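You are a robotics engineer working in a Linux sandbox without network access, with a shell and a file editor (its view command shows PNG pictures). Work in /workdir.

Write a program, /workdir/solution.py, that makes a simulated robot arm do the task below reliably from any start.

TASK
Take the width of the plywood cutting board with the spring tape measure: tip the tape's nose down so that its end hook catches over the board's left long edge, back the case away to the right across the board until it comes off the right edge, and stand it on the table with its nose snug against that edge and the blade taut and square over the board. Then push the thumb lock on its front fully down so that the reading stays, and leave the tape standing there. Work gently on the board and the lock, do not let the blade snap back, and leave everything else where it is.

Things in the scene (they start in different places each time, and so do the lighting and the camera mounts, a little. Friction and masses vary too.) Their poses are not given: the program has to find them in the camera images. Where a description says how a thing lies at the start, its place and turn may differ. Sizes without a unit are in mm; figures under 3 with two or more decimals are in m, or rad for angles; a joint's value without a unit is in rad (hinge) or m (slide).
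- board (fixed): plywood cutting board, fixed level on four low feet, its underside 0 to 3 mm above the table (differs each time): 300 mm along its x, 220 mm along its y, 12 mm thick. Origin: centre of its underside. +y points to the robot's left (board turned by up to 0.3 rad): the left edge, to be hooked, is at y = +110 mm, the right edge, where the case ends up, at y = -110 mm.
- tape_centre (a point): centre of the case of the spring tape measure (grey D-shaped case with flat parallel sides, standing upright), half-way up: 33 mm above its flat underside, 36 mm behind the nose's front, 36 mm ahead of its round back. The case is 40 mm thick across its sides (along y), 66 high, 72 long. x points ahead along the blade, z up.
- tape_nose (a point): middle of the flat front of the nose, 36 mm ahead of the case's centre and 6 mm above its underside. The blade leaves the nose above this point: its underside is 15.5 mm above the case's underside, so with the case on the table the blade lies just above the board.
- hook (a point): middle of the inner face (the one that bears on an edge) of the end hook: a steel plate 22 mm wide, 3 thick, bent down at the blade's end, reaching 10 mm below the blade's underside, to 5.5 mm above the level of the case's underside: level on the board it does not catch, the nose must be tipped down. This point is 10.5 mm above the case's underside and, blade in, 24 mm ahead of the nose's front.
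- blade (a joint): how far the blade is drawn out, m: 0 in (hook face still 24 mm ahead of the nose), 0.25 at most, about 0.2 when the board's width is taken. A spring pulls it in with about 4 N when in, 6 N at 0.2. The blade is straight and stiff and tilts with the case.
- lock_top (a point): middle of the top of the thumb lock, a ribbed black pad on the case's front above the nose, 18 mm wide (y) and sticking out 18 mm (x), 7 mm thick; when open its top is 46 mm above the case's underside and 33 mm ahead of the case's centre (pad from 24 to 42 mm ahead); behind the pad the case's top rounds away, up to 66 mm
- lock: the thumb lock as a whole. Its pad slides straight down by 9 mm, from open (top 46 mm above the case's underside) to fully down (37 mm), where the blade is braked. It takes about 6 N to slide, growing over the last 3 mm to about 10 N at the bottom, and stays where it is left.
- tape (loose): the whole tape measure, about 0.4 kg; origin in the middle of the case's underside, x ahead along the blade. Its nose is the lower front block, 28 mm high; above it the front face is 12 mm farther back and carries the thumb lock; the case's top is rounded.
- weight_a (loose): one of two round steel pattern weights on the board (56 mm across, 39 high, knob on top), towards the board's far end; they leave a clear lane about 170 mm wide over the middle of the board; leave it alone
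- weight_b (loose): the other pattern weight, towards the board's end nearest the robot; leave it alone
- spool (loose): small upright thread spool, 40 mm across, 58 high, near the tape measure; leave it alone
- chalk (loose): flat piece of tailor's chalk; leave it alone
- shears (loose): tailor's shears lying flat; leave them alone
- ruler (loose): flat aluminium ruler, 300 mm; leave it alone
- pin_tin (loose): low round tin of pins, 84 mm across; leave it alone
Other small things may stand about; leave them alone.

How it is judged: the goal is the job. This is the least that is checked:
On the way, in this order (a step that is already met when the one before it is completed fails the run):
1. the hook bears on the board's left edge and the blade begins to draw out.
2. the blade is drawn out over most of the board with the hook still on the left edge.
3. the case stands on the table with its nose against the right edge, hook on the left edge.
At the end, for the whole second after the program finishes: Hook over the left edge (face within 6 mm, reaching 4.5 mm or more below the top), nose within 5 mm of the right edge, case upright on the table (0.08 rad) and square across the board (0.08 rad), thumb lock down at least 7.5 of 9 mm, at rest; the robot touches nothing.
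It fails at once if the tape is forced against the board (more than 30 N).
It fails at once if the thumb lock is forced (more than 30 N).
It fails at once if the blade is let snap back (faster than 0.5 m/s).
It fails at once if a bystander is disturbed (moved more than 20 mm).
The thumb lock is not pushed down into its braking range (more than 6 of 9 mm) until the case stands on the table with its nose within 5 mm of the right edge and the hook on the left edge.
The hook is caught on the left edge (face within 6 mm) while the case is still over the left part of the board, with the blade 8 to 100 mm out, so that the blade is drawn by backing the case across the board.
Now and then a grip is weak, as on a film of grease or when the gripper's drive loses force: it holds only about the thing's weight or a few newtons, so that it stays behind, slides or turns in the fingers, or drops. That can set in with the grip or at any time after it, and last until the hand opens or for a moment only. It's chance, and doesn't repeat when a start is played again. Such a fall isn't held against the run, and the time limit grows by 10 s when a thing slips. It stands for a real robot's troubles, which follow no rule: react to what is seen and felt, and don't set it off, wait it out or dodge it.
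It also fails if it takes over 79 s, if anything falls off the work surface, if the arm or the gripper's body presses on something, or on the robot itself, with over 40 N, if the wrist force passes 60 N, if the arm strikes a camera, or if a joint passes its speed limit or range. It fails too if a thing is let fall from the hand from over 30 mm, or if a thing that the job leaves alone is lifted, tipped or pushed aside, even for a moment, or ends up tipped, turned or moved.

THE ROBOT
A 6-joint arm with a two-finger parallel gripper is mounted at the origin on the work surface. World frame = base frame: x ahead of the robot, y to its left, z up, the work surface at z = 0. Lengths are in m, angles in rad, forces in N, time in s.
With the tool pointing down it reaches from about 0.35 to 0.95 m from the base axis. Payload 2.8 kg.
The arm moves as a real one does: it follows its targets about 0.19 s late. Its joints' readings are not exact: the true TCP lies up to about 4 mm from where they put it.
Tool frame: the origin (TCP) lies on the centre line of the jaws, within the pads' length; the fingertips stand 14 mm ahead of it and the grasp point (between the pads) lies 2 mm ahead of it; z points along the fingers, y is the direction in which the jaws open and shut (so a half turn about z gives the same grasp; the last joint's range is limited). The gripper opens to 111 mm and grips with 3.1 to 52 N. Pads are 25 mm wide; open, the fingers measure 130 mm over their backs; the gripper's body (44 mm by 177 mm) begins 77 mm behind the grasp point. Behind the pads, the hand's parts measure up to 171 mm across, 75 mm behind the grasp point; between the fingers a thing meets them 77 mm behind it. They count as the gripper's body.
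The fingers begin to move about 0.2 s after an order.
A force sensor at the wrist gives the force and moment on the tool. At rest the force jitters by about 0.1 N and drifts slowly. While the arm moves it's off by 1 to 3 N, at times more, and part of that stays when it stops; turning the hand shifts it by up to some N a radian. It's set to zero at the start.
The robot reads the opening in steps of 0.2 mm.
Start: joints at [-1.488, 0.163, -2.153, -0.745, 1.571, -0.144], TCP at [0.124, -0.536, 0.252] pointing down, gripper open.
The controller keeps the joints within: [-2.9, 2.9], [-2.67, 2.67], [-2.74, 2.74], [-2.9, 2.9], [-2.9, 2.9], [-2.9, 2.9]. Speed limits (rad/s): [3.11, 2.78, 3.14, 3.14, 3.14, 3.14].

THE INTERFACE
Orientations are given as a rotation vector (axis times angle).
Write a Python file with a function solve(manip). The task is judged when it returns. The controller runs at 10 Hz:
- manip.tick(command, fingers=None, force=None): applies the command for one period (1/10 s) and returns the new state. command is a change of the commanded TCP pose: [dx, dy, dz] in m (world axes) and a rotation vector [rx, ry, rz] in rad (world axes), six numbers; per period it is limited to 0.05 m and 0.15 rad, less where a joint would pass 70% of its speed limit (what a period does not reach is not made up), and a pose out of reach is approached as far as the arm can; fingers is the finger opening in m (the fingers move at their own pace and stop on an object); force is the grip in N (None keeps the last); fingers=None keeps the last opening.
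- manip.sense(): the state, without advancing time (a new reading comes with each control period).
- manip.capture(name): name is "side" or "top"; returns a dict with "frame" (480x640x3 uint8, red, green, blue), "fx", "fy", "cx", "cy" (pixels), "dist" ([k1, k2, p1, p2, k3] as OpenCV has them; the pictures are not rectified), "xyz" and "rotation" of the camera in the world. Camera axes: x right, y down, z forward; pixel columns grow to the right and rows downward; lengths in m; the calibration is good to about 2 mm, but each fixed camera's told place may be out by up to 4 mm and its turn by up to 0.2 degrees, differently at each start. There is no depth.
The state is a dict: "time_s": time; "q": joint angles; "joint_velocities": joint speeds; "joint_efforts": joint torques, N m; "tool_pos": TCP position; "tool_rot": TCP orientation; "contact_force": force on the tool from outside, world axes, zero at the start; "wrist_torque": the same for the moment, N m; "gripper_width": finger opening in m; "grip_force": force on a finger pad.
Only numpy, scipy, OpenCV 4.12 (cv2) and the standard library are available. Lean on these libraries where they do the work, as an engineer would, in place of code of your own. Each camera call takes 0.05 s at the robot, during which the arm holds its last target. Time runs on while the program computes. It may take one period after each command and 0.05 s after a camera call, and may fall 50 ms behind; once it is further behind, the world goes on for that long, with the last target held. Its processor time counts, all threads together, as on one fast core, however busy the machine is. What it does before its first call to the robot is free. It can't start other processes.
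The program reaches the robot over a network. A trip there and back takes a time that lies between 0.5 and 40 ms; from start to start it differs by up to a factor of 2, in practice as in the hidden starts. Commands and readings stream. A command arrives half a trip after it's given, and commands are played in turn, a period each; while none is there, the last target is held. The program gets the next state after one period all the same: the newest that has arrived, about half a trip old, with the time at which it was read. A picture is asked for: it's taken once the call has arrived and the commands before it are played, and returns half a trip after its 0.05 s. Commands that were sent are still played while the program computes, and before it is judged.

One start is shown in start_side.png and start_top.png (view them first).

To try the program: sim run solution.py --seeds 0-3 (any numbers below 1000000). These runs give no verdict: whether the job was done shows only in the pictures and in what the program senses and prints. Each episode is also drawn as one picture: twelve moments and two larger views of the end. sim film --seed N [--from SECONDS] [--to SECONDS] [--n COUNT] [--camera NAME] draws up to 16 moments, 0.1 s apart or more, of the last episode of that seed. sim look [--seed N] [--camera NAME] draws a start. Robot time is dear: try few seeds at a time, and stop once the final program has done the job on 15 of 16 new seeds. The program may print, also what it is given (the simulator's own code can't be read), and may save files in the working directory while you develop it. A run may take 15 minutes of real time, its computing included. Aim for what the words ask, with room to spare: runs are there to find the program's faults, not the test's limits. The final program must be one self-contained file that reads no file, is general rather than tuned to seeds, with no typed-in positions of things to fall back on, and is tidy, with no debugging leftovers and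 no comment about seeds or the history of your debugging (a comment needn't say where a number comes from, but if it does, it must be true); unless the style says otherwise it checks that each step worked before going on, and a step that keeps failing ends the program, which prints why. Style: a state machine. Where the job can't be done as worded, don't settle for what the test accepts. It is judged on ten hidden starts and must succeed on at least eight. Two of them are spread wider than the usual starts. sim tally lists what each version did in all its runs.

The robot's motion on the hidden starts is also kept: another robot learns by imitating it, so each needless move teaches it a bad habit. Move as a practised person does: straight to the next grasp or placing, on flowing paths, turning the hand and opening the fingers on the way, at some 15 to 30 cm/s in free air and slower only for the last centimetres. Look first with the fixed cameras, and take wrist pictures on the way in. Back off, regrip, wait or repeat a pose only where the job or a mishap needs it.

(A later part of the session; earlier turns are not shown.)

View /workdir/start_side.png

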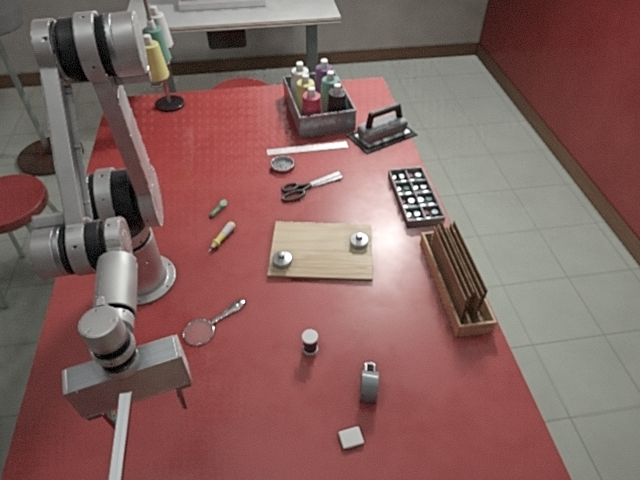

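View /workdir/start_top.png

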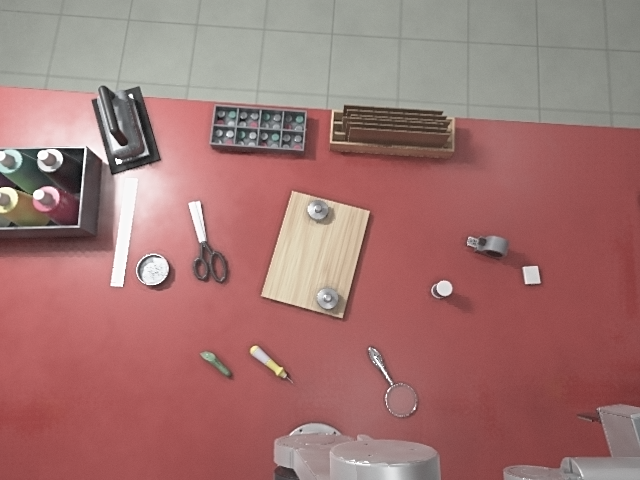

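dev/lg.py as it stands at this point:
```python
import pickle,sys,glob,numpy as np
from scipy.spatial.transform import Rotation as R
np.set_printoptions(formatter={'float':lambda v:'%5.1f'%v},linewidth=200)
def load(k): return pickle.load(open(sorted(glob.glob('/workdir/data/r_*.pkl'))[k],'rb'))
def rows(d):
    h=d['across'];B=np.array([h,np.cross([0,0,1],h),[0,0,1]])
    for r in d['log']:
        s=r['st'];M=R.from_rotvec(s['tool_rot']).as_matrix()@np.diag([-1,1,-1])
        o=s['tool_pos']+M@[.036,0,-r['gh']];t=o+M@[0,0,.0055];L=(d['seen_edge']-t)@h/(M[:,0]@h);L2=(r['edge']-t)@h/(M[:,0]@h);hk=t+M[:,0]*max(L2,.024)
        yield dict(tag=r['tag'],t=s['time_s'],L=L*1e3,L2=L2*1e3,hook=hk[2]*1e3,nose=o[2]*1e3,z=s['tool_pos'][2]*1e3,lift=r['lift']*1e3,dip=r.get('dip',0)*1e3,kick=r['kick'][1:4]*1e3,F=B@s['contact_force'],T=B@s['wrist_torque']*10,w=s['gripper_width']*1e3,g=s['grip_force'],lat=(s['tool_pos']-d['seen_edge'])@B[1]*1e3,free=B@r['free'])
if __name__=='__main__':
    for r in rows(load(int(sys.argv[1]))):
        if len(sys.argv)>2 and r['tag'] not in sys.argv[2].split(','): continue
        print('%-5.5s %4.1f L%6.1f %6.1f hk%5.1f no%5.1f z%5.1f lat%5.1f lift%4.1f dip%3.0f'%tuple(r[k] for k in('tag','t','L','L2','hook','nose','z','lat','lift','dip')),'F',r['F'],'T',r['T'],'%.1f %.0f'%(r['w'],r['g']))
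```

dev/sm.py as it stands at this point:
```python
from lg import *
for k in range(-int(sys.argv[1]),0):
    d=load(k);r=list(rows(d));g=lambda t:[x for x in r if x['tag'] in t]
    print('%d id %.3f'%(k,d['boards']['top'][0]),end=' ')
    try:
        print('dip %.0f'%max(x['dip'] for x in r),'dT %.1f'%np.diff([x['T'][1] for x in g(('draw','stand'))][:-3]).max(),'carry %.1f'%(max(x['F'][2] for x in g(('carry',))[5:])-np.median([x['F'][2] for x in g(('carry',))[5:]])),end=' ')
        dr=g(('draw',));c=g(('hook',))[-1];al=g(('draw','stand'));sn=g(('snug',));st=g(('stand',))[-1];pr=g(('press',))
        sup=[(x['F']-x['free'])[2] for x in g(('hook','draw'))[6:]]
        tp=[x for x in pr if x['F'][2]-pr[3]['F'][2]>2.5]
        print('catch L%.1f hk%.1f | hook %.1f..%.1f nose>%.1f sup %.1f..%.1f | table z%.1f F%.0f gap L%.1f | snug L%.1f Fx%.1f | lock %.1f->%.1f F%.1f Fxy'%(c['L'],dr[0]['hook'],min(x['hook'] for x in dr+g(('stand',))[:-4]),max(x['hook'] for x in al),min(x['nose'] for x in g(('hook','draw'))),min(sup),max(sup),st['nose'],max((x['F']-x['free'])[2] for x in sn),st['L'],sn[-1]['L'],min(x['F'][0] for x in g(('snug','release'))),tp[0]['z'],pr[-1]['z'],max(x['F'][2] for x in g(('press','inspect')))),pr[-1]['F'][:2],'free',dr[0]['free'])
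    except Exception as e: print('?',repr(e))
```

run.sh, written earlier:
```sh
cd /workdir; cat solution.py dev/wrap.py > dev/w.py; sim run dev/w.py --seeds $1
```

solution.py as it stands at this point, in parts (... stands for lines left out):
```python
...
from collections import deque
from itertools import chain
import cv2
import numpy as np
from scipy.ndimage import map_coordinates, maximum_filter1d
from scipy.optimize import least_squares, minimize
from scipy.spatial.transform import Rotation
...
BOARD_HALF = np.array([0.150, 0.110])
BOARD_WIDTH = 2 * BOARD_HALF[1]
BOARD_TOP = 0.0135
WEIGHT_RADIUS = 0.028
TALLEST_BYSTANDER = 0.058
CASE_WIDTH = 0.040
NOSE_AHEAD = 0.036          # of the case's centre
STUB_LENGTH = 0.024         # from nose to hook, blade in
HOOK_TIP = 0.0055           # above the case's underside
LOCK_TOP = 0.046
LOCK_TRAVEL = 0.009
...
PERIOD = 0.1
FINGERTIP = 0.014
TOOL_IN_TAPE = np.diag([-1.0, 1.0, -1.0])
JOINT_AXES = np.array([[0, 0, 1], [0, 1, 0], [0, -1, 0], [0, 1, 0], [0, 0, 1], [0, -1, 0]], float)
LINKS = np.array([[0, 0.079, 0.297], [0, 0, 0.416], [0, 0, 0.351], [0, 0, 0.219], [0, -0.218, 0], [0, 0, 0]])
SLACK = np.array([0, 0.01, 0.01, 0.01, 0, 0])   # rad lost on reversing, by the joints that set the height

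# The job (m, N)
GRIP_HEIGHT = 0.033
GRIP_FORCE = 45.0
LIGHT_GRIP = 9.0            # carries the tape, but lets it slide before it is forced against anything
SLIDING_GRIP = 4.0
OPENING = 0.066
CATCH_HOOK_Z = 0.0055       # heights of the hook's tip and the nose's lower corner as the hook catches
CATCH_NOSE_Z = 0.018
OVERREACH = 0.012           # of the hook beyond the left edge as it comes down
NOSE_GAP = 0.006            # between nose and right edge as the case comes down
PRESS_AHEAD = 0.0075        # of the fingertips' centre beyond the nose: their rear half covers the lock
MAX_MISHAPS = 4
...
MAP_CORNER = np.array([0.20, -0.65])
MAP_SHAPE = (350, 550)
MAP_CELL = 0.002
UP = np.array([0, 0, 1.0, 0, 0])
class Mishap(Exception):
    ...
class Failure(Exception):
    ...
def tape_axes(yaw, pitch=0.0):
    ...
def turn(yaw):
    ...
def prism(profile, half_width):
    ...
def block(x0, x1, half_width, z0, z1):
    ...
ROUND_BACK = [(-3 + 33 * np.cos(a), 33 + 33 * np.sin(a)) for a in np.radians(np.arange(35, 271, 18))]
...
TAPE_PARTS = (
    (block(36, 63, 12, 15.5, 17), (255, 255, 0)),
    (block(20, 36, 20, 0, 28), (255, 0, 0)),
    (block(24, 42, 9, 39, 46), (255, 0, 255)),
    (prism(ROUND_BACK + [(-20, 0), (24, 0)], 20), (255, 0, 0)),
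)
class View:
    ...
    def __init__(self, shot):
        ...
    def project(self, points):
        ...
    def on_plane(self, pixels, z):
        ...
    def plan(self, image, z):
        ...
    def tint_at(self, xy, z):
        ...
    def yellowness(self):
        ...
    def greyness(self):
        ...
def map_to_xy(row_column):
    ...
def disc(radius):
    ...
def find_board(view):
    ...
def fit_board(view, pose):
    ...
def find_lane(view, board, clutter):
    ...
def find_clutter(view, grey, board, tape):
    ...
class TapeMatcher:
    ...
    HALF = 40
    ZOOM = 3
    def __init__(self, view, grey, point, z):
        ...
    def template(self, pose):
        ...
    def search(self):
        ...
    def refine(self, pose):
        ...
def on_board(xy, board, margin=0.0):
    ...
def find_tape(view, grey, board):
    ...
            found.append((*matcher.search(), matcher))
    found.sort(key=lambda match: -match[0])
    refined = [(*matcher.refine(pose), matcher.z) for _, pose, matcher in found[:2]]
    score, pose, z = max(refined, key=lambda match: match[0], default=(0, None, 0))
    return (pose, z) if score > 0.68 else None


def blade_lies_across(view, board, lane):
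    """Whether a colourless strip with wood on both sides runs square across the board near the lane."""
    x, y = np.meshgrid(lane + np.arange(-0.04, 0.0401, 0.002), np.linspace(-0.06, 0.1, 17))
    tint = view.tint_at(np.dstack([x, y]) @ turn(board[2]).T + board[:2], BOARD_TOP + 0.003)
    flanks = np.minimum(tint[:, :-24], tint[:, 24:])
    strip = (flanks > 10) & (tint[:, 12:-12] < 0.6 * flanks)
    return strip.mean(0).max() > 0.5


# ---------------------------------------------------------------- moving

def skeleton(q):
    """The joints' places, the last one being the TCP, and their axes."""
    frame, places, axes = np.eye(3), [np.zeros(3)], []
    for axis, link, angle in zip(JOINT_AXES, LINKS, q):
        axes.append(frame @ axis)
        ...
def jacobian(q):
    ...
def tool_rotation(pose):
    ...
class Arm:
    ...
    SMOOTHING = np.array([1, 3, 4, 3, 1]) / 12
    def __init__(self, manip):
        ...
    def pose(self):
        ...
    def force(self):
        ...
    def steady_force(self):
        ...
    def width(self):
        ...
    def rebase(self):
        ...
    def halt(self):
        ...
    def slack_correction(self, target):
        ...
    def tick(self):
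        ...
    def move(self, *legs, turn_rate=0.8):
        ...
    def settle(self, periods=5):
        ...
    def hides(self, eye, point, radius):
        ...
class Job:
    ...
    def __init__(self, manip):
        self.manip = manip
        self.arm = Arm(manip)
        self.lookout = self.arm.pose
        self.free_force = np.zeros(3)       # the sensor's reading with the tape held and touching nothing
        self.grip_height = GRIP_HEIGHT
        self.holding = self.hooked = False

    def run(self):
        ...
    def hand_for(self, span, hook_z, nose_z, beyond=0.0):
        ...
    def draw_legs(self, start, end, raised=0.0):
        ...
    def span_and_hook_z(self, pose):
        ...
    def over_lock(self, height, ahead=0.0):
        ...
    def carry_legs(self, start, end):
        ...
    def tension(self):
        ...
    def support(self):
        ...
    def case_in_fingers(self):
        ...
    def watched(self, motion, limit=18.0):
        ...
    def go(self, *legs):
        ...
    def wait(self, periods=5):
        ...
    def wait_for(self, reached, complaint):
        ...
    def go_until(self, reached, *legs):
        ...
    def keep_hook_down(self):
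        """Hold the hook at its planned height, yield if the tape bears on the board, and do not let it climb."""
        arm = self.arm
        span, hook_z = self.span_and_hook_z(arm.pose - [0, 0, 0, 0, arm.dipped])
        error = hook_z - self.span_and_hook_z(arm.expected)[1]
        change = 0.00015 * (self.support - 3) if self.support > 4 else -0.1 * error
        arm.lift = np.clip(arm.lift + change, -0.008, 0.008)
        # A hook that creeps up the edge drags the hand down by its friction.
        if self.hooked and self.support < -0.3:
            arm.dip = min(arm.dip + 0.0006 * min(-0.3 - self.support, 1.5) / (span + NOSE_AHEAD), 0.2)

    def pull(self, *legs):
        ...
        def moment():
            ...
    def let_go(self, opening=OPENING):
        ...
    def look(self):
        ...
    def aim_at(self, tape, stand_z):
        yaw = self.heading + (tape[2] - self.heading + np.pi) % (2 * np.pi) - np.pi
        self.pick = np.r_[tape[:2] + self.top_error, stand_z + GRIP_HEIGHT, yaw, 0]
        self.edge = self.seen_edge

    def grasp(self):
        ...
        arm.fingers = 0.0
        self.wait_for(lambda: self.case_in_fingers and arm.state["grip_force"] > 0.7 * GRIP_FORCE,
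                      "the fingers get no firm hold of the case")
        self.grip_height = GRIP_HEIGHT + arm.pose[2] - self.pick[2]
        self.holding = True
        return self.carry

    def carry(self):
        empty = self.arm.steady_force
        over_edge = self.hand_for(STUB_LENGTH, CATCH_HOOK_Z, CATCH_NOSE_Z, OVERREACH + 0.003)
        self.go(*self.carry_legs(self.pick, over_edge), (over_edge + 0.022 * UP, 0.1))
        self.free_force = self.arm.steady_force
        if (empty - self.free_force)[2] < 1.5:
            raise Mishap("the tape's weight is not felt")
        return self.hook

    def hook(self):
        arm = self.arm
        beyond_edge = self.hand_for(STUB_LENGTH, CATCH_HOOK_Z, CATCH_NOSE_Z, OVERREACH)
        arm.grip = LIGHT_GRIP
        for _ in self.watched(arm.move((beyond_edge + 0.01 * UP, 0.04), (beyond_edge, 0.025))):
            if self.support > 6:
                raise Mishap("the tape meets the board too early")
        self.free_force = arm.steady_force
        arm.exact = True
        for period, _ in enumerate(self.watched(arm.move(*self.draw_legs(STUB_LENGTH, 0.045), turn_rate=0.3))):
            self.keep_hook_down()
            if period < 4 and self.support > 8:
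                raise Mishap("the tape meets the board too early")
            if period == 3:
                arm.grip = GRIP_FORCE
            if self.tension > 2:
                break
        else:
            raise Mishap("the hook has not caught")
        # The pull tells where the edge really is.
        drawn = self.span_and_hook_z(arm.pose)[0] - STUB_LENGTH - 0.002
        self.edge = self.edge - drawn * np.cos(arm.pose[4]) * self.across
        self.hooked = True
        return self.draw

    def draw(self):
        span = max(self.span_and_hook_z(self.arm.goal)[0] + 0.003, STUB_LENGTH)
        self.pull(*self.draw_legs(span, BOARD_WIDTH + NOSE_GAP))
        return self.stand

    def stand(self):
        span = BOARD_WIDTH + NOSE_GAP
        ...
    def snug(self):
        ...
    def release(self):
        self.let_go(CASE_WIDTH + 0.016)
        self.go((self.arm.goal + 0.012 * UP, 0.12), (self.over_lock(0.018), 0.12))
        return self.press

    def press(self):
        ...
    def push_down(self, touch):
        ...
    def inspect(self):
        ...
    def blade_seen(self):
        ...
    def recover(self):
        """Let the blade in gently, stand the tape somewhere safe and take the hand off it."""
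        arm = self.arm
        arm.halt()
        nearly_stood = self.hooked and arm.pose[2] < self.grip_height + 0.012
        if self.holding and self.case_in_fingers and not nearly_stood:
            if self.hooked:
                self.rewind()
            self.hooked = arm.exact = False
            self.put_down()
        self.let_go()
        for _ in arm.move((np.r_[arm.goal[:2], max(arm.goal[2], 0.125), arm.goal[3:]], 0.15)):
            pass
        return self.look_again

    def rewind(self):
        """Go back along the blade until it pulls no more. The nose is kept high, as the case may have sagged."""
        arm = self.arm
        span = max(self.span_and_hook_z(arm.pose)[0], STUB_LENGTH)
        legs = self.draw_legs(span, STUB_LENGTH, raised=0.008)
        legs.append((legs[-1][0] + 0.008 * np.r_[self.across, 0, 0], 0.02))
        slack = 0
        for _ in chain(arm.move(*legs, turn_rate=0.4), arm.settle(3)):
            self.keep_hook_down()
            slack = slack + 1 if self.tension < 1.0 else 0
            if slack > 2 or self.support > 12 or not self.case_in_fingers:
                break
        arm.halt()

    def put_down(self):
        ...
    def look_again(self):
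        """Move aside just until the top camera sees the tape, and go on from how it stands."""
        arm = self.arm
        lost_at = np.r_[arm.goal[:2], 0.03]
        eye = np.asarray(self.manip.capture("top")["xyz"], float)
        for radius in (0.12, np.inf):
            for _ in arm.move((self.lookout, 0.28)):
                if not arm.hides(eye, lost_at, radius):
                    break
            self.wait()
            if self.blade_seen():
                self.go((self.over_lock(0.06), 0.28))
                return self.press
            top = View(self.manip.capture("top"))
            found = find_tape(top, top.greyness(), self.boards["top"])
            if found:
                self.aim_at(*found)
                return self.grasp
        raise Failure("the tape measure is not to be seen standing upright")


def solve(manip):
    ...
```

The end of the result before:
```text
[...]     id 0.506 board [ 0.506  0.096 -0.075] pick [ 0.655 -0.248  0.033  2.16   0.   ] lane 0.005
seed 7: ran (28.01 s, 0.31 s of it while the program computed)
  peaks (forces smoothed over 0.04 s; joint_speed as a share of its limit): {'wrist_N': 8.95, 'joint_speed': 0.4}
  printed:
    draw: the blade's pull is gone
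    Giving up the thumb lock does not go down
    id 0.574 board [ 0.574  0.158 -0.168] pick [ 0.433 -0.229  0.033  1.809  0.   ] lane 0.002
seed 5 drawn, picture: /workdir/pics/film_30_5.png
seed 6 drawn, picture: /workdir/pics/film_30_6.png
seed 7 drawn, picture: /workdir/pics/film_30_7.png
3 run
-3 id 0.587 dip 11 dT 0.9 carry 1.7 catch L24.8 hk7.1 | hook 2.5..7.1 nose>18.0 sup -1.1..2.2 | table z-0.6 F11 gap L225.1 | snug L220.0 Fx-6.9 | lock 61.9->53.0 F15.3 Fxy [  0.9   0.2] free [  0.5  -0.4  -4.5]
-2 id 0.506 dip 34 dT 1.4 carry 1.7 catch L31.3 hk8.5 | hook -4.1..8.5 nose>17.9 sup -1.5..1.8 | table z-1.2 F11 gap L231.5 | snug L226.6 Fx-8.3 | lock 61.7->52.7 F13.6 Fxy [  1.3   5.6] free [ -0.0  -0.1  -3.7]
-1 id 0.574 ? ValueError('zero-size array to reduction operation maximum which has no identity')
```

```bash
cd /workdir; python3 dev/lg.py -1 | awk '$2>3.3 && $2<11'; echo;  python3 dev/lg.py -2 | awk '$2>6.5 && $2<16 && NR%2==0'
```

View /workdir/pics/film_30_7.png

```text
grasp  3.4 L 528.3  528.3 hk  6.0 no  1.5 z 34.6 lat 75.3 lift 0.0 dip  0 F [  0.0   0.0   0.1] T [  0.1   0.1  -0.1] 48.7 0
grasp  3.5 L 528.6  528.6 hk  5.5 no  1.6 z 34.7 lat 75.0 lift 0.0 dip  0 F [  1.4   1.9   4.9] T [  4.7  -2.7  -0.1] 39.8 45
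carry  3.6 L 528.6  528.6 hk  3.6 no -0.1 z 34.7 lat 75.0 lift 0.0 dip  0 F [  1.7   2.8   8.4] T [  7.1  -3.4  -0.0] 39.8 45
carry  3.7 L 528.6  528.6 hk  3.6 no -0.1 z 34.7 lat 75.0 lift 0.0 dip  0 F [  1.6   2.8   8.3] T [  7.2  -3.4  -0.1] 39.8 45
carry  3.8 L 528.6  528.6 hk  4.0 no  0.1 z 34.9 lat 75.0 lift 0.0 dip  0 F [ -0.4  -0.5  -3.2] T [ -0.9   0.4  -0.1] 39.8 45
carry  3.9 L 527.9  527.9 hk  9.3 no  3.4 z 38.1 lat 75.3 lift 0.0 dip  0 F [ -0.5   0.5  -4.6] T [  0.3  -0.1   0.0] 39.8 45
carry  4.0 L 526.6  526.6 hk 15.3 no 14.3 z 49.2 lat 72.6 lift 0.0 dip  0 F [ -0.4  -1.0  -4.0] T [ -0.2   0.8   0.1] 39.8 45
carry  4.1 L 518.8  518.8 hk 19.3 no 26.0 z 61.5 lat 70.9 lift 0.0 dip  0 F [ -1.9   0.7  -3.2] T [  0.3   0.8   0.1] 39.8 45
carry  4.2 L 502.7  502.7 hk 18.2 no 31.8 z 67.9 lat 70.2 lift 0.0 dip  0 F [ -0.7   0.5  -3.8] T [  0.9   0.1  -0.1] 39.8 45
carry  4.3 L 481.3  481.3 hk  9.2 no 35.2 z 72.2 lat 67.3 lift 0.0 dip  0 F [ -0.4   0.3  -4.0] T [  0.8  -0.3  -0.0] 39.8 45
carry  4.4 L 456.9  456.9 hk -2.1 no 38.1 z 76.2 lat 62.9 lift 0.0 dip  0 F [ -0.1  -0.9  -2.8] T [  0.3  -0.9   0.0] 39.8 45
carry  4.5 L 430.9  430.9 hk-13.6 no 38.3 z 77.5 lat 59.5 lift 0.0 dip  0 F [ -0.1   0.4  -3.6] T [  0.5  -1.6   0.0] 39.8 45
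carry  4.6 L 405.0  405.0 hk-24.0 no 38.0 z 78.2 lat 56.9 lift 0.0 dip  0 F [  0.1   0.3  -3.8] T [  0.1  -2.0   0.1] 39.8 45
carry  4.7 L 379.7  379.7 hk-32.7 no 38.2 z 79.4 lat 55.9 lift 0.0 dip  0 F [  0.1   0.8  -3.5] T [  1.8  -2.8  -0.2] 39.8 45
carry  4.8 L 355.5  355.5 hk-40.9 no 37.6 z 79.8 lat 53.2 lift 0.0 dip  0 F [ -0.3   0.6  -3.5] T [  0.7  -3.1  -0.0] 39.8 45
carry  4.9 L 332.0  332.0 hk-48.0 no 36.2 z 79.3 lat 50.5 lift 0.0 dip  0 F [ -0.7   1.1  -3.9] T [  1.0  -3.7  -0.0] 39.8 45
carry  5.0 L 309.0  309.0 hk-52.0 no 36.8 z 80.8 lat 46.9 lift 0.0 dip  0 F [  0.2   0.2  -3.4] T [  0.9  -4.1   0.1] 39.8 45
carry  5.1 L 286.1  286.1 hk-54.0 no 38.0 z 82.8 lat 43.0 lift 0.0 dip  0 F [ -0.6   0.3  -3.8] T [  0.8  -4.7  -0.0] 39.8 45
carry  5.2 L 263.4  263.4 hk-54.4 no 38.9 z 84.6 lat 39.2 lift 0.0 dip  0 F [  0.1  -0.2  -3.4] T [  0.9  -5.0  -0.2] 39.8 45
carry  5.3 L 240.8  240.8 hk-53.2 no 39.8 z 86.1 lat 35.5 lift 0.0 dip  0 F [ -0.4   0.6  -3.9] T [  0.9  -5.5  -0.1] 39.8 45
carry  5.4 L 218.0  218.0 hk-50.4 no 40.6 z 87.6 lat 31.7 lift 0.0 dip  0 F [  0.0   0.2  -3.7] T [  0.8  -6.0   0.1] 39.8 45
carry  5.5 L 194.9  194.9 hk-45.8 no 41.5 z 89.1 lat 27.9 lift 0.0 dip  0 F [  0.2   0.5  -2.7] T [  0.9  -6.5  -0.0] 39.8 45
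carry  5.6 L 171.2  171.2 hk-38.4 no 43.2 z 91.3 lat 24.0 lift 0.0 dip  0 F [ -0.1   0.2  -4.7] T [  0.9  -7.1  -0.1] 39.8 45
carry  5.7 L 146.1  146.1 hk-25.7 no 47.6 z 96.1 lat 19.0 lift 0.0 dip  0 F [  0.3   0.2  -3.0] T [  0.5  -7.2   0.1] 39.8 45
carry  5.8 L 120.6  120.6 hk-12.9 no 50.4 z 99.3 lat 14.7 lift 0.0 dip  0 F [ -0.9   0.6  -2.9] T [  0.3  -7.6   0.1] 39.8 45
carry  5.9 L  94.8   94.8 hk -0.4 no 51.3 z100.5 lat 11.1 lift 0.0 dip  0 F [ -0.8   0.5  -4.8] T [  0.5  -8.2  -0.1] 39.8 45
hook   6.0 L  68.5   68.5 hk 13.7 no 51.8 z101.3 lat  7.6 lift 0.0 dip  0 F [  0.3  -0.0  -3.6] T [  0.2  -8.9  -0.0] 40.0 9
hook   6.1 L  43.5   43.5 hk 27.8 no 51.6 z101.3 lat  4.5 lift 0.0 dip  0 F [  0.6   0.2  -3.4] T [  0.0  -9.4   0.0] 40.0 9
hook   6.2 L  23.9   23.9 hk 37.6 no 49.4 z 99.2 lat  2.5 lift 0.0 dip  0 F [  1.8   1.9  -4.2] T [  1.5 -11.3  -1.4] 40.0 9
hook   6.3 L  12.2   12.2 hk 33.3 no 45.4 z 95.3 lat  1.8 lift 0.0 dip  0 F [  0.8   0.1  -3.5] T [ -0.3  -9.8   0.1] 40.0 9
hook   6.4 L   7.6    7.6 hk 28.6 no 40.9 z 90.9 lat  1.2 lift 0.0 dip  0 F [  0.6  -0.2  -3.3] T [ -0.1  -9.7  -0.0] 40.0 9
hook   6.5 L   7.2    7.2 hk 23.5 no 35.9 z 85.9 lat  0.6 lift 0.0 dip  0 F [  0.1  -0.0  -3.4] T [ -0.3  -9.6   0.1] 40.0 9
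hook   6.6 L   8.5    8.5 hk 18.3 no 30.9 z 80.8 lat  1.4 lift 0.0 dip  0 F [  0.0  -0.5  -3.1] T [ -0.3  -9.6   0.2] 40.0 9
hook   6.7 L   9.8    9.8 hk 14.0 no 26.6 z 76.5 lat  2.3 lift 0.0 dip  0 F [ -0.6   0.8  -4.3] T [  0.3  -9.8  -0.4] 40.0 9
hook   6.8 L   8.7    8.7 hk 11.4 no 24.0 z 73.9 lat  1.4 lift-0.0 dip  0 F [ -0.2  -0.1  -3.9] T [ -0.4  -9.7   0.1] 40.0 9
hook   6.9 L   8.0    8.0 hk  9.5 no 22.1 z 72.0 lat  0.5 lift-0.1 dip  0 F [ -0.2   0.1  -3.8] T [ -0.3  -9.6  -0.1] 40.0 9
hook   7.0 L   7.0    7.0 hk  8.6 no 21.1 z 71.1 lat -0.3 lift-0.2 dip  0 F [  0.1   0.5  -3.8] T [ -0.2  -9.7  -0.1] 40.0 9
hook   7.1 L   5.9    5.9 hk  9.2 no 21.6 z 71.6 lat -1.6 lift-0.3 dip  0 F [  0.3  -0.4  -2.9] T [ -0.6  -9.3   0.5] 39.8 45
hook   7.2 L   7.9    7.9 hk  7.6 no 20.1 z 70.0 lat -0.3 lift-0.6 dip  0 F [  2.3   0.7   4.3] T [ -0.4  -4.7  -0.2] 39.8 45
hook   7.3 L  10.7   10.7 hk  7.6 no 20.0 z 70.0 lat -0.7 lift 0.1 dip  0 F [  2.6  -0.4   3.0] T [ -0.4  -6.0   0.2] 39.8 45
draw   7.4 L  15.2   30.5 hk  3.1 no 20.1 z 70.0 lat -0.5 lift 0.6 dip  0 F [  1.3  -0.1   0.5] T [ -0.5  -7.2   0.2] 39.8 45
draw   7.5 L  20.1   35.4 hk  0.1 no 20.3 z 70.2 lat -0.3 lift 0.2 dip  0 F [  0.1   0.4  -3.7] T [  0.0  -9.6  -0.2] 39.8 45
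draw   7.6 L  23.1   38.3 hk -1.3 no 20.7 z 70.6 lat -0.7 lift-0.1 dip  0 F [  0.4  -0.2  -3.9] T [ -0.1  -9.3  -0.0] 39.8 45
recov  7.7 L  24.6   39.5 hk -1.5 no 20.7 z 70.5 lat -0.8 lift-0.3 dip  2 F [  0.0  -0.3  -3.8] T [ -0.1  -9.3  -0.0] 39.8 45
recov  7.8 L  25.5   40.4 hk -1.4 no 21.2 z 71.1 lat -0.9 lift-0.5 dip  3 F [  0.4   0.4  -4.2] T [  0.3  -9.6  -0.3] 39.8 45
recov  7.9 L  25.7   40.6 hk -1.6 no 21.2 z 71.0 lat -0.7 lift-0.7 dip  7 F [  0.2   0.2  -3.8] T [  0.0  -9.3  -0.1] 39.8 45
recov  8.0 L  25.3   40.2 hk -1.5 no 21.0 z 70.8 lat -0.4 lift-0.9 dip  7 F [ -0.1   0.1  -3.6] T [ -0.0  -9.3  -0.1] 39.8 45
recov  8.1 L  24.8   39.7 hk -1.1 no 21.0 z 70.8 lat -0.4 lift-0.9 dip  7 F [ -0.2   0.8  -4.3] T [  0.5  -9.3  -0.5] 39.8 45
recov  8.2 L  25.9   40.9 hk -0.6 no 22.5 z 72.4 lat -1.3 lift-0.9 dip  7 F [ -0.0  -0.6  -3.7] T [ -0.2  -9.1   0.1] 39.8 45
recov  8.3 L  26.9   41.9 hk -0.0 no 23.9 z 73.8 lat -0.7 lift-0.9 dip  7 F [  3.8   0.3  -6.5] T [ -0.1 -19.7  -0.3] 39.8 45
recov  8.4 L  24.6   39.5 hk 10.0 no 32.1 z 82.0 lat -1.9 lift-0.9 dip  7 F [  0.1  -0.6  -3.4] T [ -1.1  -8.5   0.9] 39.8 45
recov  8.5 L  20.8   35.3 hk 21.7 no 39.9 z 89.6 lat  0.0 lift-0.9 dip  7 F [  0.8   0.5  -3.3] T [  0.1  -9.0  -0.1] 39.8 45
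recov  8.6 L  21.3   35.1 hk 27.9 no 44.3 z 93.6 lat -0.0 lift-0.9 dip  7 F [  0.6  -0.4  -3.1] T [ -0.0  -8.3  -0.1] 39.8 45
recov  8.7 L  24.2   37.4 hk 29.1 no 44.6 z 93.2 lat -0.1 lift-0.9 dip  7 F [ -0.2  -0.0  -3.5] T [ -0.0  -7.5   0.1] 39.8 45
recov  8.8 L  27.8   40.4 hk 28.9 no 43.1 z 90.6 lat -0.1 lift-0.9 dip  7 F [  0.3  -0.1  -3.5] T [ -0.1  -6.6   0.0] 39.8 45
recov  8.9 L  31.2   43.3 hk 29.1 no 41.4 z 87.6 lat -0.1 lift-0.9 dip  7 F [ -0.0  -0.0  -3.5] T [ -0.3  -5.4   0.1] 39.8 45
recov  9.0 L  34.5   46.3 hk 30.2 no 40.0 z 84.5 lat -0.2 lift-0.9 dip  7 F [  0.2   0.0  -3.5] T [ -0.2  -4.4  -0.0] 39.8 45
recov  9.1 L  38.1   49.6 hk 32.1 no 39.1 z 81.6 lat -0.2 lift-0.9 dip  7 F [ -0.2  -0.6  -4.2] T [ -0.1  -3.4   0.0] 40.0 4
recov  9.2 L  41.6   52.9 hk 36.6 no 40.2 z 80.5 lat -0.9 lift-0.9 dip  7 F [  0.1   0.0  -4.5] T [ -0.0  -2.1   0.0] 40.0 4
recov  9.3 L  45.1   56.3 hk 42.4 no 42.6 z 80.8 lat -2.3 lift-0.9 dip  7 F [ -0.5  -0.3  -3.3] T [ -0.1  -1.0  -0.0] 40.0 4
recov  9.4 L  48.4   59.5 hk 44.7 no 42.2 z 78.7 lat -2.8 lift-0.9 dip  7 F [ -0.6   0.4  -3.7] T [ -0.0  -0.2  -0.0] 40.0 4
recov  9.5 L  50.4   61.6 hk 43.9 no 39.8 z 75.3 lat -2.8 lift-0.9 dip  7 F [ -0.0  -0.1  -3.6] T [ -0.1   0.3   0.1] 40.0 4
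recov  9.6 L  51.4   62.5 hk 41.0 no 36.1 z 71.1 lat -2.3 lift-0.9 dip  7 F [  0.1   0.0  -3.2] T [ -0.1   0.1   0.0] 40.0 4
recov  9.7 L  52.4   63.6 hk 36.1 no 30.8 z 65.7 lat -1.2 lift-0.9 dip  7 F [ -0.4   0.1  -4.0] T [ -0.1   0.2  -0.0] 40.0 4
recov  9.8 L  53.2   64.4 hk 31.4 no 26.1 z 60.9 lat -0.6 lift-0.9 dip  7 F [ -0.1   0.1  -3.8] T [ -0.1   0.2   0.0] 40.0 4
recov  9.9 L  53.7   64.8 hk 27.7 no 22.4 z 57.1 lat -0.4 lift-0.9 dip  7 F [ -0.5  -0.3  -3.7] T [ -0.1   0.2   0.1] 40.0 4
recov 10.0 L  54.0   65.2 hk 24.5 no 19.1 z 53.8 lat -0.3 lift-0.9 dip  7 F [  0.0   0.2  -3.6] T [ -0.2   0.1  -0.1] 40.0 4
recov 10.1 L  53.8   65.0 hk 22.2 no 16.7 z 51.4 lat -0.6 lift-0.9 dip  7 F [ -0.1   4.1   8.5] T [  8.6   0.4   0.1] 40.0 4
recov 10.2 L  53.8   65.0 hk 19.9 no 14.4 z 49.1 lat -0.5 lift-0.9 dip  7 F [  0.4  -0.0   8.1] T [ -0.6  -0.6  -0.0] 40.0 4
recov 10.3 L  53.9   65.0 hk 19.2 no 13.7 z 48.4 lat -0.5 lift-0.9 dip  7 F [  0.4  -3.6   7.2] T [ -8.5  -0.8  -0.1] 40.0 4
recov 10.4 L  53.9   65.1 hk 19.0 no 13.5 z 48.2 lat -0.3 lift-0.9 dip  7 F [ -0.1   0.3  -0.6] T [  0.2  -0.0   0.1] 45.7 0
recov 10.5 L  54.1   65.2 hk 18.5 no 13.0 z 47.8 lat  0.1 lift 0.0 dip  0 F [ -0.2  -0.0   0.3] T [ -0.2  -0.1   0.0] 57.2 0
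recov 10.6 L  54.3   65.4 hk 18.3 no 12.9 z 47.7 lat  0.6 lift 0.0 dip  0 F [ -0.2   0.2   0.1] T [ -0.2  -0.1  -0.0] 64.7 0
recov 10.7 L  54.3   65.5 hk 20.3 no 14.9 z 49.7 lat  0.7 lift 0.0 dip  0 F [ -0.1   0.2  -0.4] T [ -0.1  -0.0  -0.1] 65.9 0
recov 10.8 L  54.2   65.3 hk 26.3 no 20.9 z 55.7 lat  0.3 lift 0.0 dip  0 F [  0.1   0.1   0.1] T [ -0.2  -0.2  -0.1] 65.9 0
recov 10.9 L  53.9   65.0 hk 37.4 no 32.0 z 66.7 lat -0.6 lift 0.0 dip  0 F [  0.2  -0.2  -0.7] T [ -0.1  -0.0  -0.1] 65.9 0

hook   6.6 L  36.5   36.5 hk 38.7 no 58.0 z107.6 lat-11.2 lift 0.0 dip  0 F [  0.0   0.5  -4.2] T [  0.4  -9.8  -0.2] 40.0 9
hook   6.8 L  10.2   10.2 hk 34.0 no 46.1 z 95.8 lat -1.8 lift 0.0 dip  0 F [  0.6   0.0  -4.5] T [  0.4 -10.4  -0.2] 40.0 9
hook   7.0 L   7.3    7.3 hk 22.7 no 35.1 z 84.9 lat  0.1 lift 0.0 dip  0 F [ -0.1  -0.2  -3.4] T [ -0.3  -9.8   0.3] 40.0 9
hook   7.2 L   9.3    9.3 hk 13.1 no 25.7 z 75.5 lat  1.9 lift 0.0 dip  0 F [ -0.4  -0.0  -4.1] T [ -0.1 -10.0   0.1] 40.0 9
hook   7.4 L   8.1    8.1 hk  9.1 no 21.6 z 71.4 lat  0.3 lift 0.1 dip  0 F [ -0.2   0.1  -3.7] T [ -0.2  -9.9  -0.1] 40.0 9
hook   7.6 L   6.5    6.5 hk  9.0 no 21.4 z 71.2 lat -2.0 lift-0.1 dip  0 F [ -1.5  -0.6  -4.0] T [ -0.5  -8.7   1.2] 39.8 45
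hook   7.8 L  12.4   12.4 hk  7.4 no 19.8 z 69.6 lat -0.7 lift-0.6 dip  0 F [ -0.5  -0.3  -4.1] T [ -0.1  -9.7  -0.1] 39.8 45
hook   8.0 L  20.6   20.6 hk  6.7 no 19.1 z 68.9 lat -0.7 lift-0.8 dip  0 F [ -0.3  -0.1  -4.2] T [ -0.1  -9.8   0.0] 39.8 45
hook   8.2 L  24.6   24.6 hk  7.6 no 20.0 z 69.7 lat -1.2 lift-1.1 dip  0 F [ -0.1   0.1  -3.8] T [ -0.1  -9.4   0.0] 39.8 45
hook   8.4 L  27.3   27.3 hk  6.4 no 19.5 z 69.0 lat -1.0 lift-1.4 dip  0 F [ -0.3   0.1  -3.8] T [ -0.3  -9.1   0.1] 39.8 45
hook   8.6 L  29.7   29.7 hk  5.6 no 18.9 z 68.1 lat -0.8 lift-1.6 dip  0 F [  0.2  -0.2  -3.7] T [ -0.2  -8.5   0.1] 39.8 45
hook   8.8 L  31.3   31.3 hk  5.6 no 18.6 z 67.3 lat -0.6 lift-1.6 dip  0 F [  3.9  -0.2  -4.9] T [ -0.7 -17.6   0.1] 39.8 45
draw   9.0 L  34.0   28.8 hk  8.1 no 18.6 z 66.8 lat -0.6 lift-1.7 dip  8 F [  4.7  -0.1  -4.0] T [ -0.3 -17.6   0.1] 39.8 45
draw   9.2 L  38.1   33.0 hk  6.8 no 18.7 z 66.7 lat -0.8 lift-1.8 dip  8 F [  5.6   0.1  -2.0] T [  0.2 -19.1  -0.1] 39.8 45
draw   9.4 L  42.0   36.9 hk  5.4 no 18.6 z 66.2 lat -0.8 lift-1.8 dip  8 F [  5.5  -0.6  -2.5] T [ -0.6 -19.1   0.2] 39.8 45
draw   9.6 L  46.0   41.1 hk  4.7 no 18.5 z 65.6 lat -0.7 lift-1.9 dip  8 F [  5.3  -0.4  -2.3] T [ -0.5 -18.6  -0.0] 39.8 45
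draw   9.8 L  50.5   45.7 hk  4.5 no 18.7 z 65.1 lat -0.7 lift-1.9 dip  8 F [  5.0  -0.3  -2.6] T [ -0.8 -17.6  -0.1] 39.8 45
draw  10.0 L  55.8   51.1 hk  4.5 no 19.2 z 64.9 lat -0.6 lift-1.9 dip  8 F [  4.5  -0.1  -4.5] T [ -1.2 -16.0   0.0] 39.8 45
draw  10.2 L  62.0   57.3 hk  3.5 no 18.8 z 63.8 lat -0.5 lift-1.9 dip 15 F [  5.3  -0.7  -2.0] T [ -1.0 -17.6  -0.2] 39.8 45
draw  10.4 L  69.0   64.3 hk  2.1 no 18.1 z 62.6 lat -0.1 lift-1.6 dip 15 F [  5.3  -0.1  -3.0] T [ -1.1 -17.0  -0.1] 39.8 45
draw  10.6 L  77.0   72.4 hk  2.2 no 18.9 z 62.7 lat -0.0 lift-1.3 dip 16 F [  4.5  -1.0  -4.7] T [ -2.3 -14.5  -0.5] 39.8 45
draw  10.8 L  85.8   81.2 hk  1.4 no 18.8 z 62.0 lat  0.1 lift-1.0 dip 19 F [  4.6  -1.3  -3.4] T [ -3.6 -16.5  -0.7] 39.8 45
draw  11.0 L  95.6   91.0 hk  1.4 no 19.3 z 61.8 lat  0.1 lift-0.7 dip 19 F [  4.8  -0.8  -4.2] T [ -2.7 -14.6  -0.8] 39.8 45
draw  11.2 L 106.6  102.1 hk  1.4 no 19.6 z 61.5 lat  0.3 lift-0.5 dip 23 F [  5.0  -1.4  -4.8] T [ -2.0 -13.9  -0.8] 39.8 45
draw  11.4 L 119.2  114.6 hk  0.8 no 19.7 z 61.1 lat  0.3 lift-0.3 dip 31 F [  5.1  -0.5  -4.5] T [ -1.4 -14.4  -0.5] 39.8 45
draw  11.6 L 133.1  128.6 hk -0.1 no 19.9 z 60.8 lat  0.2 lift-0.3 dip 34 F [  5.5  -0.0  -2.9] T [ -0.2 -16.3  -0.0] 39.8 45
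draw  11.8 L 147.9  143.4 hk -0.8 no 20.0 z 60.4 lat  0.2 lift-0.3 dip 34 F [  6.0  -0.4  -2.6] T [  0.2 -17.1   0.0] 39.8 45
draw  12.0 L 163.2  158.7 hk -1.2 no 20.0 z 60.0 lat  0.2 lift-0.3 dip 34 F [  5.3   0.0  -3.2] T [  0.2 -16.9   0.1] 39.8 45
draw  12.2 L 178.6  174.1 hk -1.7 no 20.0 z 59.7 lat  0.2 lift-0.3 dip 34 F [  6.1   0.0  -3.1] T [  0.2 -16.9   0.1] 39.8 45
draw  12.4 L 194.0  189.6 hk -2.1 no 20.0 z 59.4 lat  0.2 lift-0.3 dip 34 F [  5.5  -0.6  -2.7] T [  0.2 -17.1   0.0] 39.8 45
stand 12.6 L 209.5  205.1 hk -2.6 no 20.0 z 59.1 lat  0.3 lift-0.3 dip 34 F [  6.1   0.1  -3.3] T [  0.1 -17.0   0.1] 39.8 45
stand 12.8 L 223.6  219.2 hk -3.0 no 19.7 z 58.5 lat  0.3 lift-0.4 dip 34 F [  5.7   0.5  -3.0] T [  0.9 -16.8   0.6] 39.8 45
stand 13.0 L 230.9  226.5 hk -3.2 no 17.8 z 56.2 lat  0.3 lift-0.4 dip 34 F [  5.9   0.3  -3.4] T [  1.3 -16.2   1.4] 39.8 45
stand 13.2 L 232.1  227.7 hk -3.2 no 13.9 z 51.8 lat  0.7 lift-0.4 dip 34 F [  6.3  -0.7  -3.4] T [ -1.3 -16.0  -1.2] 39.8 45
stand 13.4 L 232.0  227.6 hk -3.4 no  9.3 z 46.6 lat  1.4 lift-0.5 dip 34 F [  5.7  -1.3  -3.2] T [ -3.2 -15.5  -3.2] 39.8 45
stand 13.6 L 231.8  227.4 hk -3.9 no  4.6 z 41.2 lat  2.4 lift-0.5 dip 34 F [  5.9  -1.5  -3.3] T [ -3.1 -14.9  -3.4] 39.8 45
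stand 13.8 L 231.7  227.3 hk -4.2 no  1.1 z 37.3 lat  3.2 lift-0.5 dip 34 F [  5.6  -1.9  -2.6] T [ -4.2 -14.8  -4.4] 39.8 45
stand 14.0 L 231.5  227.1 hk -4.5 no -0.9 z 34.9 lat  3.6 lift-0.5 dip 34 F [  5.5  -2.0  -2.7] T [ -4.3 -15.4  -4.7] 39.8 45
snug  14.2 L 231.9  227.5 hk -4.9 no -1.6 z 34.2 lat  3.4 lift-0.5 dip 34 F [  3.6   1.6   7.7] T [  3.0  -6.5  -0.5] 40.0 4
snug  14.4 L 232.0  227.5 hk -5.0 no -1.7 z 34.2 lat  3.4 lift-0.5 dip 34 F [  3.3   1.2   7.6] T [  2.1  -6.3  -0.6] 40.0 4
snug  14.6 L 232.0  227.5 hk -5.0 no -1.7 z 34.2 lat  3.4 lift-0.5 dip 34 F [  3.4   1.2   7.7] T [  1.9  -6.2  -0.5] 40.0 4
snug  14.8 L 232.0  227.6 hk -5.0 no -1.7 z 34.1 lat  3.4 lift-0.5 dip 34 F [  2.6   0.8   6.0] T [  1.7  -5.3   1.3] 40.0 4
snug  15.0 L 230.3  225.9 hk -5.0 no -1.7 z 34.1 lat  3.3 lift-0.5 dip 34 F [  2.6   0.9   5.3] T [  1.4  -5.5   1.6] 40.0 4
snug  15.2 L 227.3  222.9 hk -4.9 no -1.7 z 34.1 lat  3.2 lift-0.5 dip 34 F [  2.8   0.5   5.6] T [  1.5  -5.5   1.6] 40.0 4
relea 15.4 L 225.4  217.8 hk -5.9 no -1.8 z 34.2 lat  3.2 lift-0.5 dip 34 F [ -8.0   2.0   0.3] T [  3.4  15.3   1.1] 40.0 4
relea 15.6 L 224.8  217.2 hk -5.7 no -1.8 z 34.2 lat  3.1 lift-0.5 dip 34 F [  0.2   0.5   0.0] T [  0.5  -0.4  -0.1] 46.7 0
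relea 15.8 L 224.2  216.6 hk -4.9 no -1.2 z 34.7 lat  1.6 lift 0.0 dip  0 F [  0.0   0.1   0.1] T [ -0.1  -0.3  -0.1] 55.8 0
```

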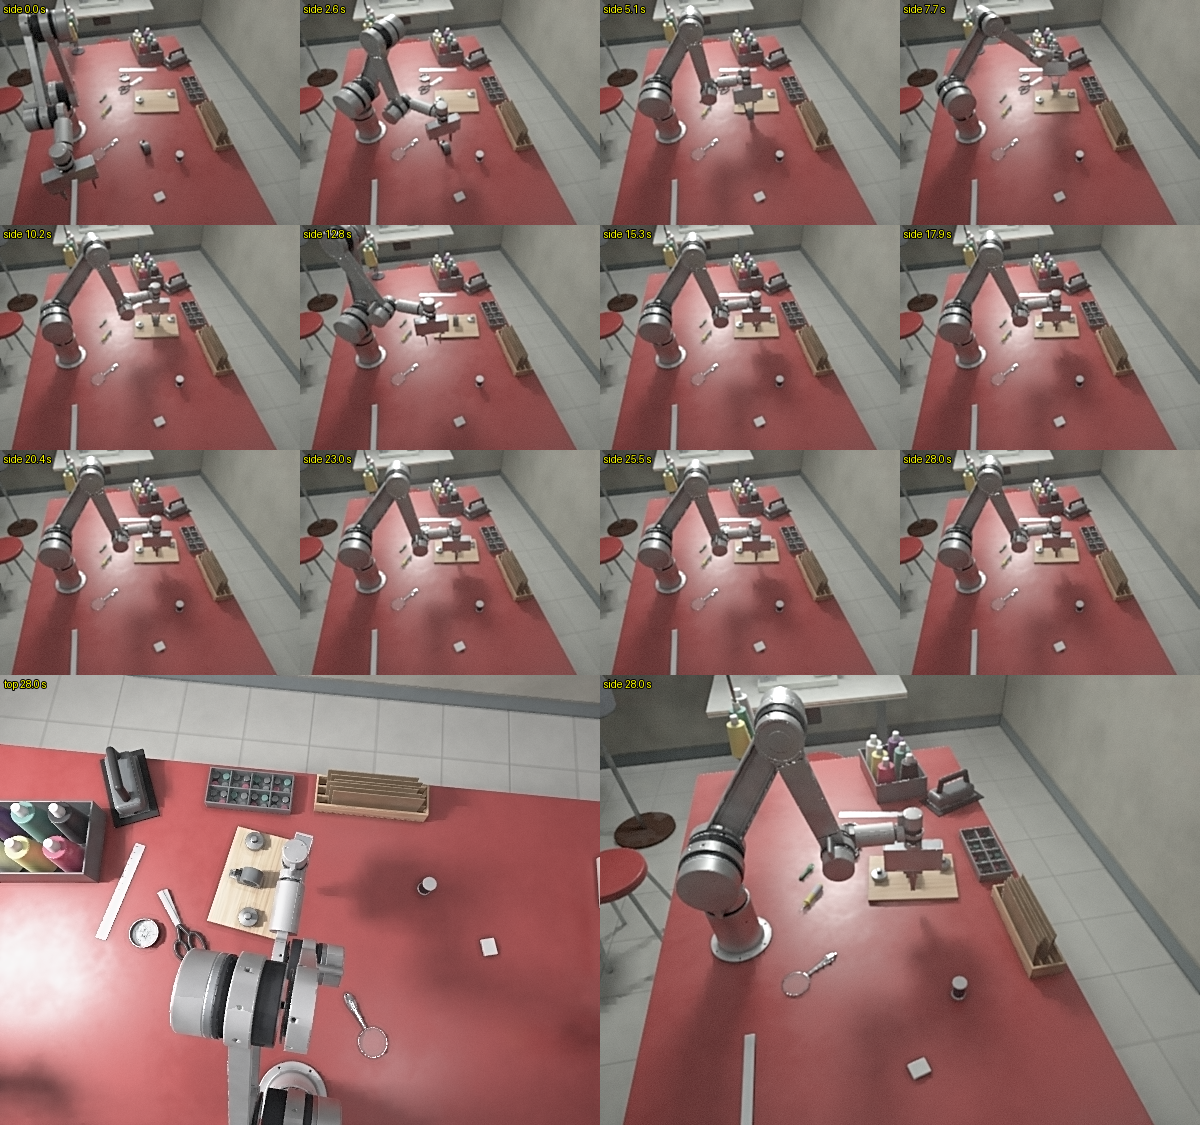

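```bash
cd /workdir; python3 - <<'E'
s=open('solution.py').read()
def sub(a,b,new):
    global s
    i=s.index(a);j=s.index(b,i);s=s[:i]+new+s[j:]
def rep(a,b):
    global s
    assert a in s,a
    s=s.replace(a,b)
sub("    def carry(self):","    def draw(self):",'''    def carry(self):
        arm = self.arm
        empty = arm.steady_force
        over_edge = self.hand_for(STUB_LENGTH, CATCH_HOOK_Z, CATCH_NOSE_Z, OVERREACH + 0.003)
        for _ in self.watched(arm.move(*self.carry_legs(self.pick, over_edge), (over_edge + 0.022 * UP, 0.1))):
            if arm.pose[2] > self.pick[2] + 0.02 and abs(arm.force - arm.steady_force)[2] > 3:
                raise Mishap("the tape has jerked in the fingers")
        self.free_force = arm.steady_force
        if (empty - self.free_force)[2] < 1.5:
            raise Mishap("the tape's weight is not felt")
        return self.hook

    def hook(self):
        arm = self.arm
        beyond_edge = self.hand_for(STUB_LENGTH, CATCH_HOOK_Z, CATCH_NOSE_Z, OVERREACH)
        for _ in self.watched(arm.move((beyond_edge + 0.01 * UP, 0.04), (beyond_edge, 0.025))):
            if arm.pose[2] < beyond_edge[2] + 0.028:
                arm.grip = LIGHT_GRIP
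            if self.support > 4:
                raise Mishap("the tape meets the board too early")
        self.free_force = arm.steady_force
        self.hooked = arm.exact = True
        for period, _ in enumerate(self.watched(arm.move(*self.draw_legs(STUB_LENGTH, 0.045), turn_rate=0.3))):
            self.keep_hook_down()
            if period == 3:
                arm.grip = GRIP_FORCE
            if self.support > 6:
                raise Mishap("the tape drags on the board")
            drawn = self.span_and_hook_z(arm.pose)[0] - STUB_LENGTH - 0.002
            if self.tension > 2 + 0.5 * max(self.support, 0) and drawn > -OVERREACH:
                # The pull tells where the edge really is.
                self.edge = self.edge - drawn * np.cos(arm.pose[4]) * self.across
                return self.draw
        raise Mishap("the hook has not caught")

''')
rep("if self.hooked and self.support < -0.3:","if self.tension > 2 and self.support < -0.3:")
rep("LIGHT_GRIP = 9.0 ","LIGHT_GRIP = 10.0")
rep("        self.holding = self.hooked = False\n","        self.holding = False\n        self.hooked = False                 # the hook is down behind the left edge\n        self.at_right_edge = False          # the tape was let go there with its blade out\n")
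rep("nearly_stood = self.hooked","self.at_right_edge = self.hooked")
rep("not nearly_stood","not self.at_right_edge")
rep("            if self.blade_seen():\n                self.go((self.over_lock(0.06)","            if self.at_right_edge and self.blade_seen():\n                self.go((self.over_lock(0.06)")
rep("        self.let_go(CASE_WIDTH + 0.016)\n","        self.let_go(CASE_WIDTH + 0.016)\n        self.at_right_edge = True\n")
rep("self.at_right_edge = self.hooked and arm.pose[2] < self.grip_height + 0.012","self.at_right_edge |= self.hooked and arm.pose[2] < self.grip_height + 0.012")
rep("        self.edge = self.seen_edge\n","        self.edge = self.seen_edge\n        self.at_right_edge = False\n")
rep('''            slack = slack + 1 if self.tension < 1.0 else 0
            if slack > 2 or self.support > 12 or not self.case_in_fingers:''','''            off_edge = self.tension < 1.0 and self.span_and_hook_z(arm.pose)[0] > STUB_LENGTH + 0.012
            slack = slack + 1 if off_edge else 0
            if slack > 2 or self.support > 12 or not self.case_in_fingers:''')
rep("        span = max(self.span_and_hook_z(arm.pose)[0], STUB_LENGTH)\n        legs = self.draw_legs(span, STUB_LENGTH, raised=0.008)\n        legs.append((legs[-1][0] + 0.008 * np.r_[self.across, 0, 0], 0.02))",
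"        span = self.span_and_hook_z(arm.pose)[0]\n        if span < STUB_LENGTH - 0.008:\n            return\n        legs = self.draw_legs(max(span, STUB_LENGTH), STUB_LENGTH, raised=0.008)\n        legs.append((legs[-1][0] + 0.008 * np.r_[self.across, 0, 0], 0.02))")
sub("def blade_lies_across","# ---------------------------------------------------------------- moving",'''def blade_lies_across(view, board, lane):
    """Whether a narrow colourless strip runs square across the board near the lane, wherever wood shows beside it."""
    x, y = np.meshgrid(lane + np.arange(-0.04, 0.0401, 0.002), np.linspace(-0.07, 0.1, 18))
    tint = view.tint_at(np.dstack([x, y]) @ turn(board[2]).T + board[:2], BOARD_TOP + 0.003)
    flanks = np.minimum(tint[:, :-22], tint[:, 22:])
    visible = (flanks > 10).sum(0)
    strip = ((flanks > 10) & (tint[:, 11:-11] < 0.6 * flanks)).sum(0)
    return ((strip >= 9) & (strip >= 0.85 * visible)).any()


''')
open('solution.py','w').write(s)
E
cat > dev/t5.py <<'E'
from lg import *
sys.path.insert(0,'/workdir')
from solution import *
for k in range(-int(sys.argv[1]),0):
    d=load(k)
    print(k,'%.3f'%d['boards']['top'][0],[(n[0],i,bool(blade_lies_across(View(c),d['boards'][n],d['lane']))) for n,i,c in d['pics'][2:]])
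E
python3 dev/t5.py 8; bash dev/run.sh 7-10; python3 dev/sm.py 4
```

```text
-8 0.479 [('s', 206, True), ('t', 206, True), ('s', 206, True)]
-7 0.527 [('s', 185, True), ('t', 185, True), ('s', 185, True)]
-6 0.603 [('s', 186, True), ('t', 186, True), ('s', 186, True)]
-5 0.565 [('t', 141, True), ('s', 158, True), ('s', 215, True), ('t', 215, True), ('s', 215, True)]
-4 0.600 [('t', 162, False), ('s', 179, False), ('t', 179, False), ('t', 179, False), ('s', 345, True), ('t', 345, True), ('s', 345, True)]
-3 0.587 [('s', 186, True), ('t', 186, True), ('s', 186, True)]
-2 0.506 [('s', 192, True), ('t', 192, True), ('s', 192, True)]
-1 0.574 [('t', 105, False), ('s', 123, False), ('t', 260, False), ('s', 260, False)]
seed 7: ran (21.14 s, 0.31 s of it while the program computed)
  peaks (forces smoothed over 0.04 s; joint_speed as a share of its limit): {'wrist_N': 14.41, 'joint_speed': 0.4}
  printed:
    The tape stands locked at the right edge, its blade across the board.
    id 0.574 board [ 0.574  0.158 -0.168] pick [ 0.433 -0.229  0.033  1.809  0.   ] lane 0.002
seed 8: ran (35.7 s, 0.59 s of it while the program computed)
  peaks (forces smoothed over 0.04 s; joint_speed as a share of its limit): {'wrist_N': 13.99, 'joint_speed': 0.25}
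  printed:
    hook: the tape drags on the board
    snug: the nose is not felt against the right edge
    The tape stands locked at the right edge, its blade across the board.
    id 0.554 board [0.554 0.137 0.171] pick [0.549 0.159 0.046 1.754 0.   ] lane 0.002
seed 9: ran (20.89 s, 0.27 s of it while the program computed)
  peaks (forces smoothed over 0.04 s; joint_speed as a share of its limit): {'wrist_N': 18.96, 'joint_speed': 0.31}
  printed:
    The tape stands locked at the right edge, its blade across the board.
    id 0.517 board [0.517 0.075 0.167] pick [ 0.594 -0.272  0.033  1.828  0.   ] lane 0.001
seed 10: ran (20.44 s, 0.2 s of it while the program computed)
  peaks (forces smoothed over 0.04 s; joint_speed as a share of its limit): {'wrist_N': 15.29, 'joint_speed': 0.4}
  printed:
    The tape stands locked at the right edge, its blade across the board.
    id 0.582 board [ 0.582  0.018 -0.214] pick [ 0.401 -0.375  0.033  1.801  0.   ] lane 0.002
seed 7 drawn, picture: /workdir/pics/film_34_7.png
seed 8 drawn, picture: /workdir/pics/film_34_8.png
seed 9 drawn, picture: /workdir/pics/film_34_9.png
seed 10 drawn, picture: /workdir/pics/film_34_10.png
4 run
-4 id 0.582 dip 15 dT 1.0 carry 1.8 catch L25.2 hk7.1 | hook 1.6..7.1 nose>18.1 sup -1.3..2.0 | table z-0.2 F11 gap L225.4 | snug L220.1 Fx-7.3 | lock 61.9->53.0 F15.5 Fxy [  1.4   0.1] free [ -0.0  -0.0  -4.1]
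-3 id 0.574 dip 21 dT 1.8 carry 0.9 catch L25.2 hk7.2 | hook 0.9..7.2 nose>17.6 sup -1.5..4.8 | table z-0.2 F11 gap L225.3 | snug L221.8 Fx-8.1 | lock 62.0->53.0 F13.8 Fxy [ -0.3   4.7] free [  0.4  -0.1  -3.4]
-2 id 0.517 dip 14 dT 0.7 carry 1.6 catch L27.0 hk6.0 | hook 1.3..6.4 nose>18.1 sup -1.2..1.3 | table z-1.2 F11 gap L227.0 | snug L221.8 Fx-5.8 | lock 61.7->52.7 F18.6 Fxy [  2.4   1.3] free [  0.5  -0.1  -4.7]
-1 id 0.554 dip 28 dT 1.2 carry 11.4 catch L24.3 hk5.2 | hook -2.0..5.3 nose>18.4 sup -1.3..7.6 | table z-0.2 F9 gap L225.4 | snug L206.7 Fx-0.6 | lock 62.0->53.1 F12.8 Fxy [  2.7   4.9] free [  0.8  -0.2  -4.0]
```

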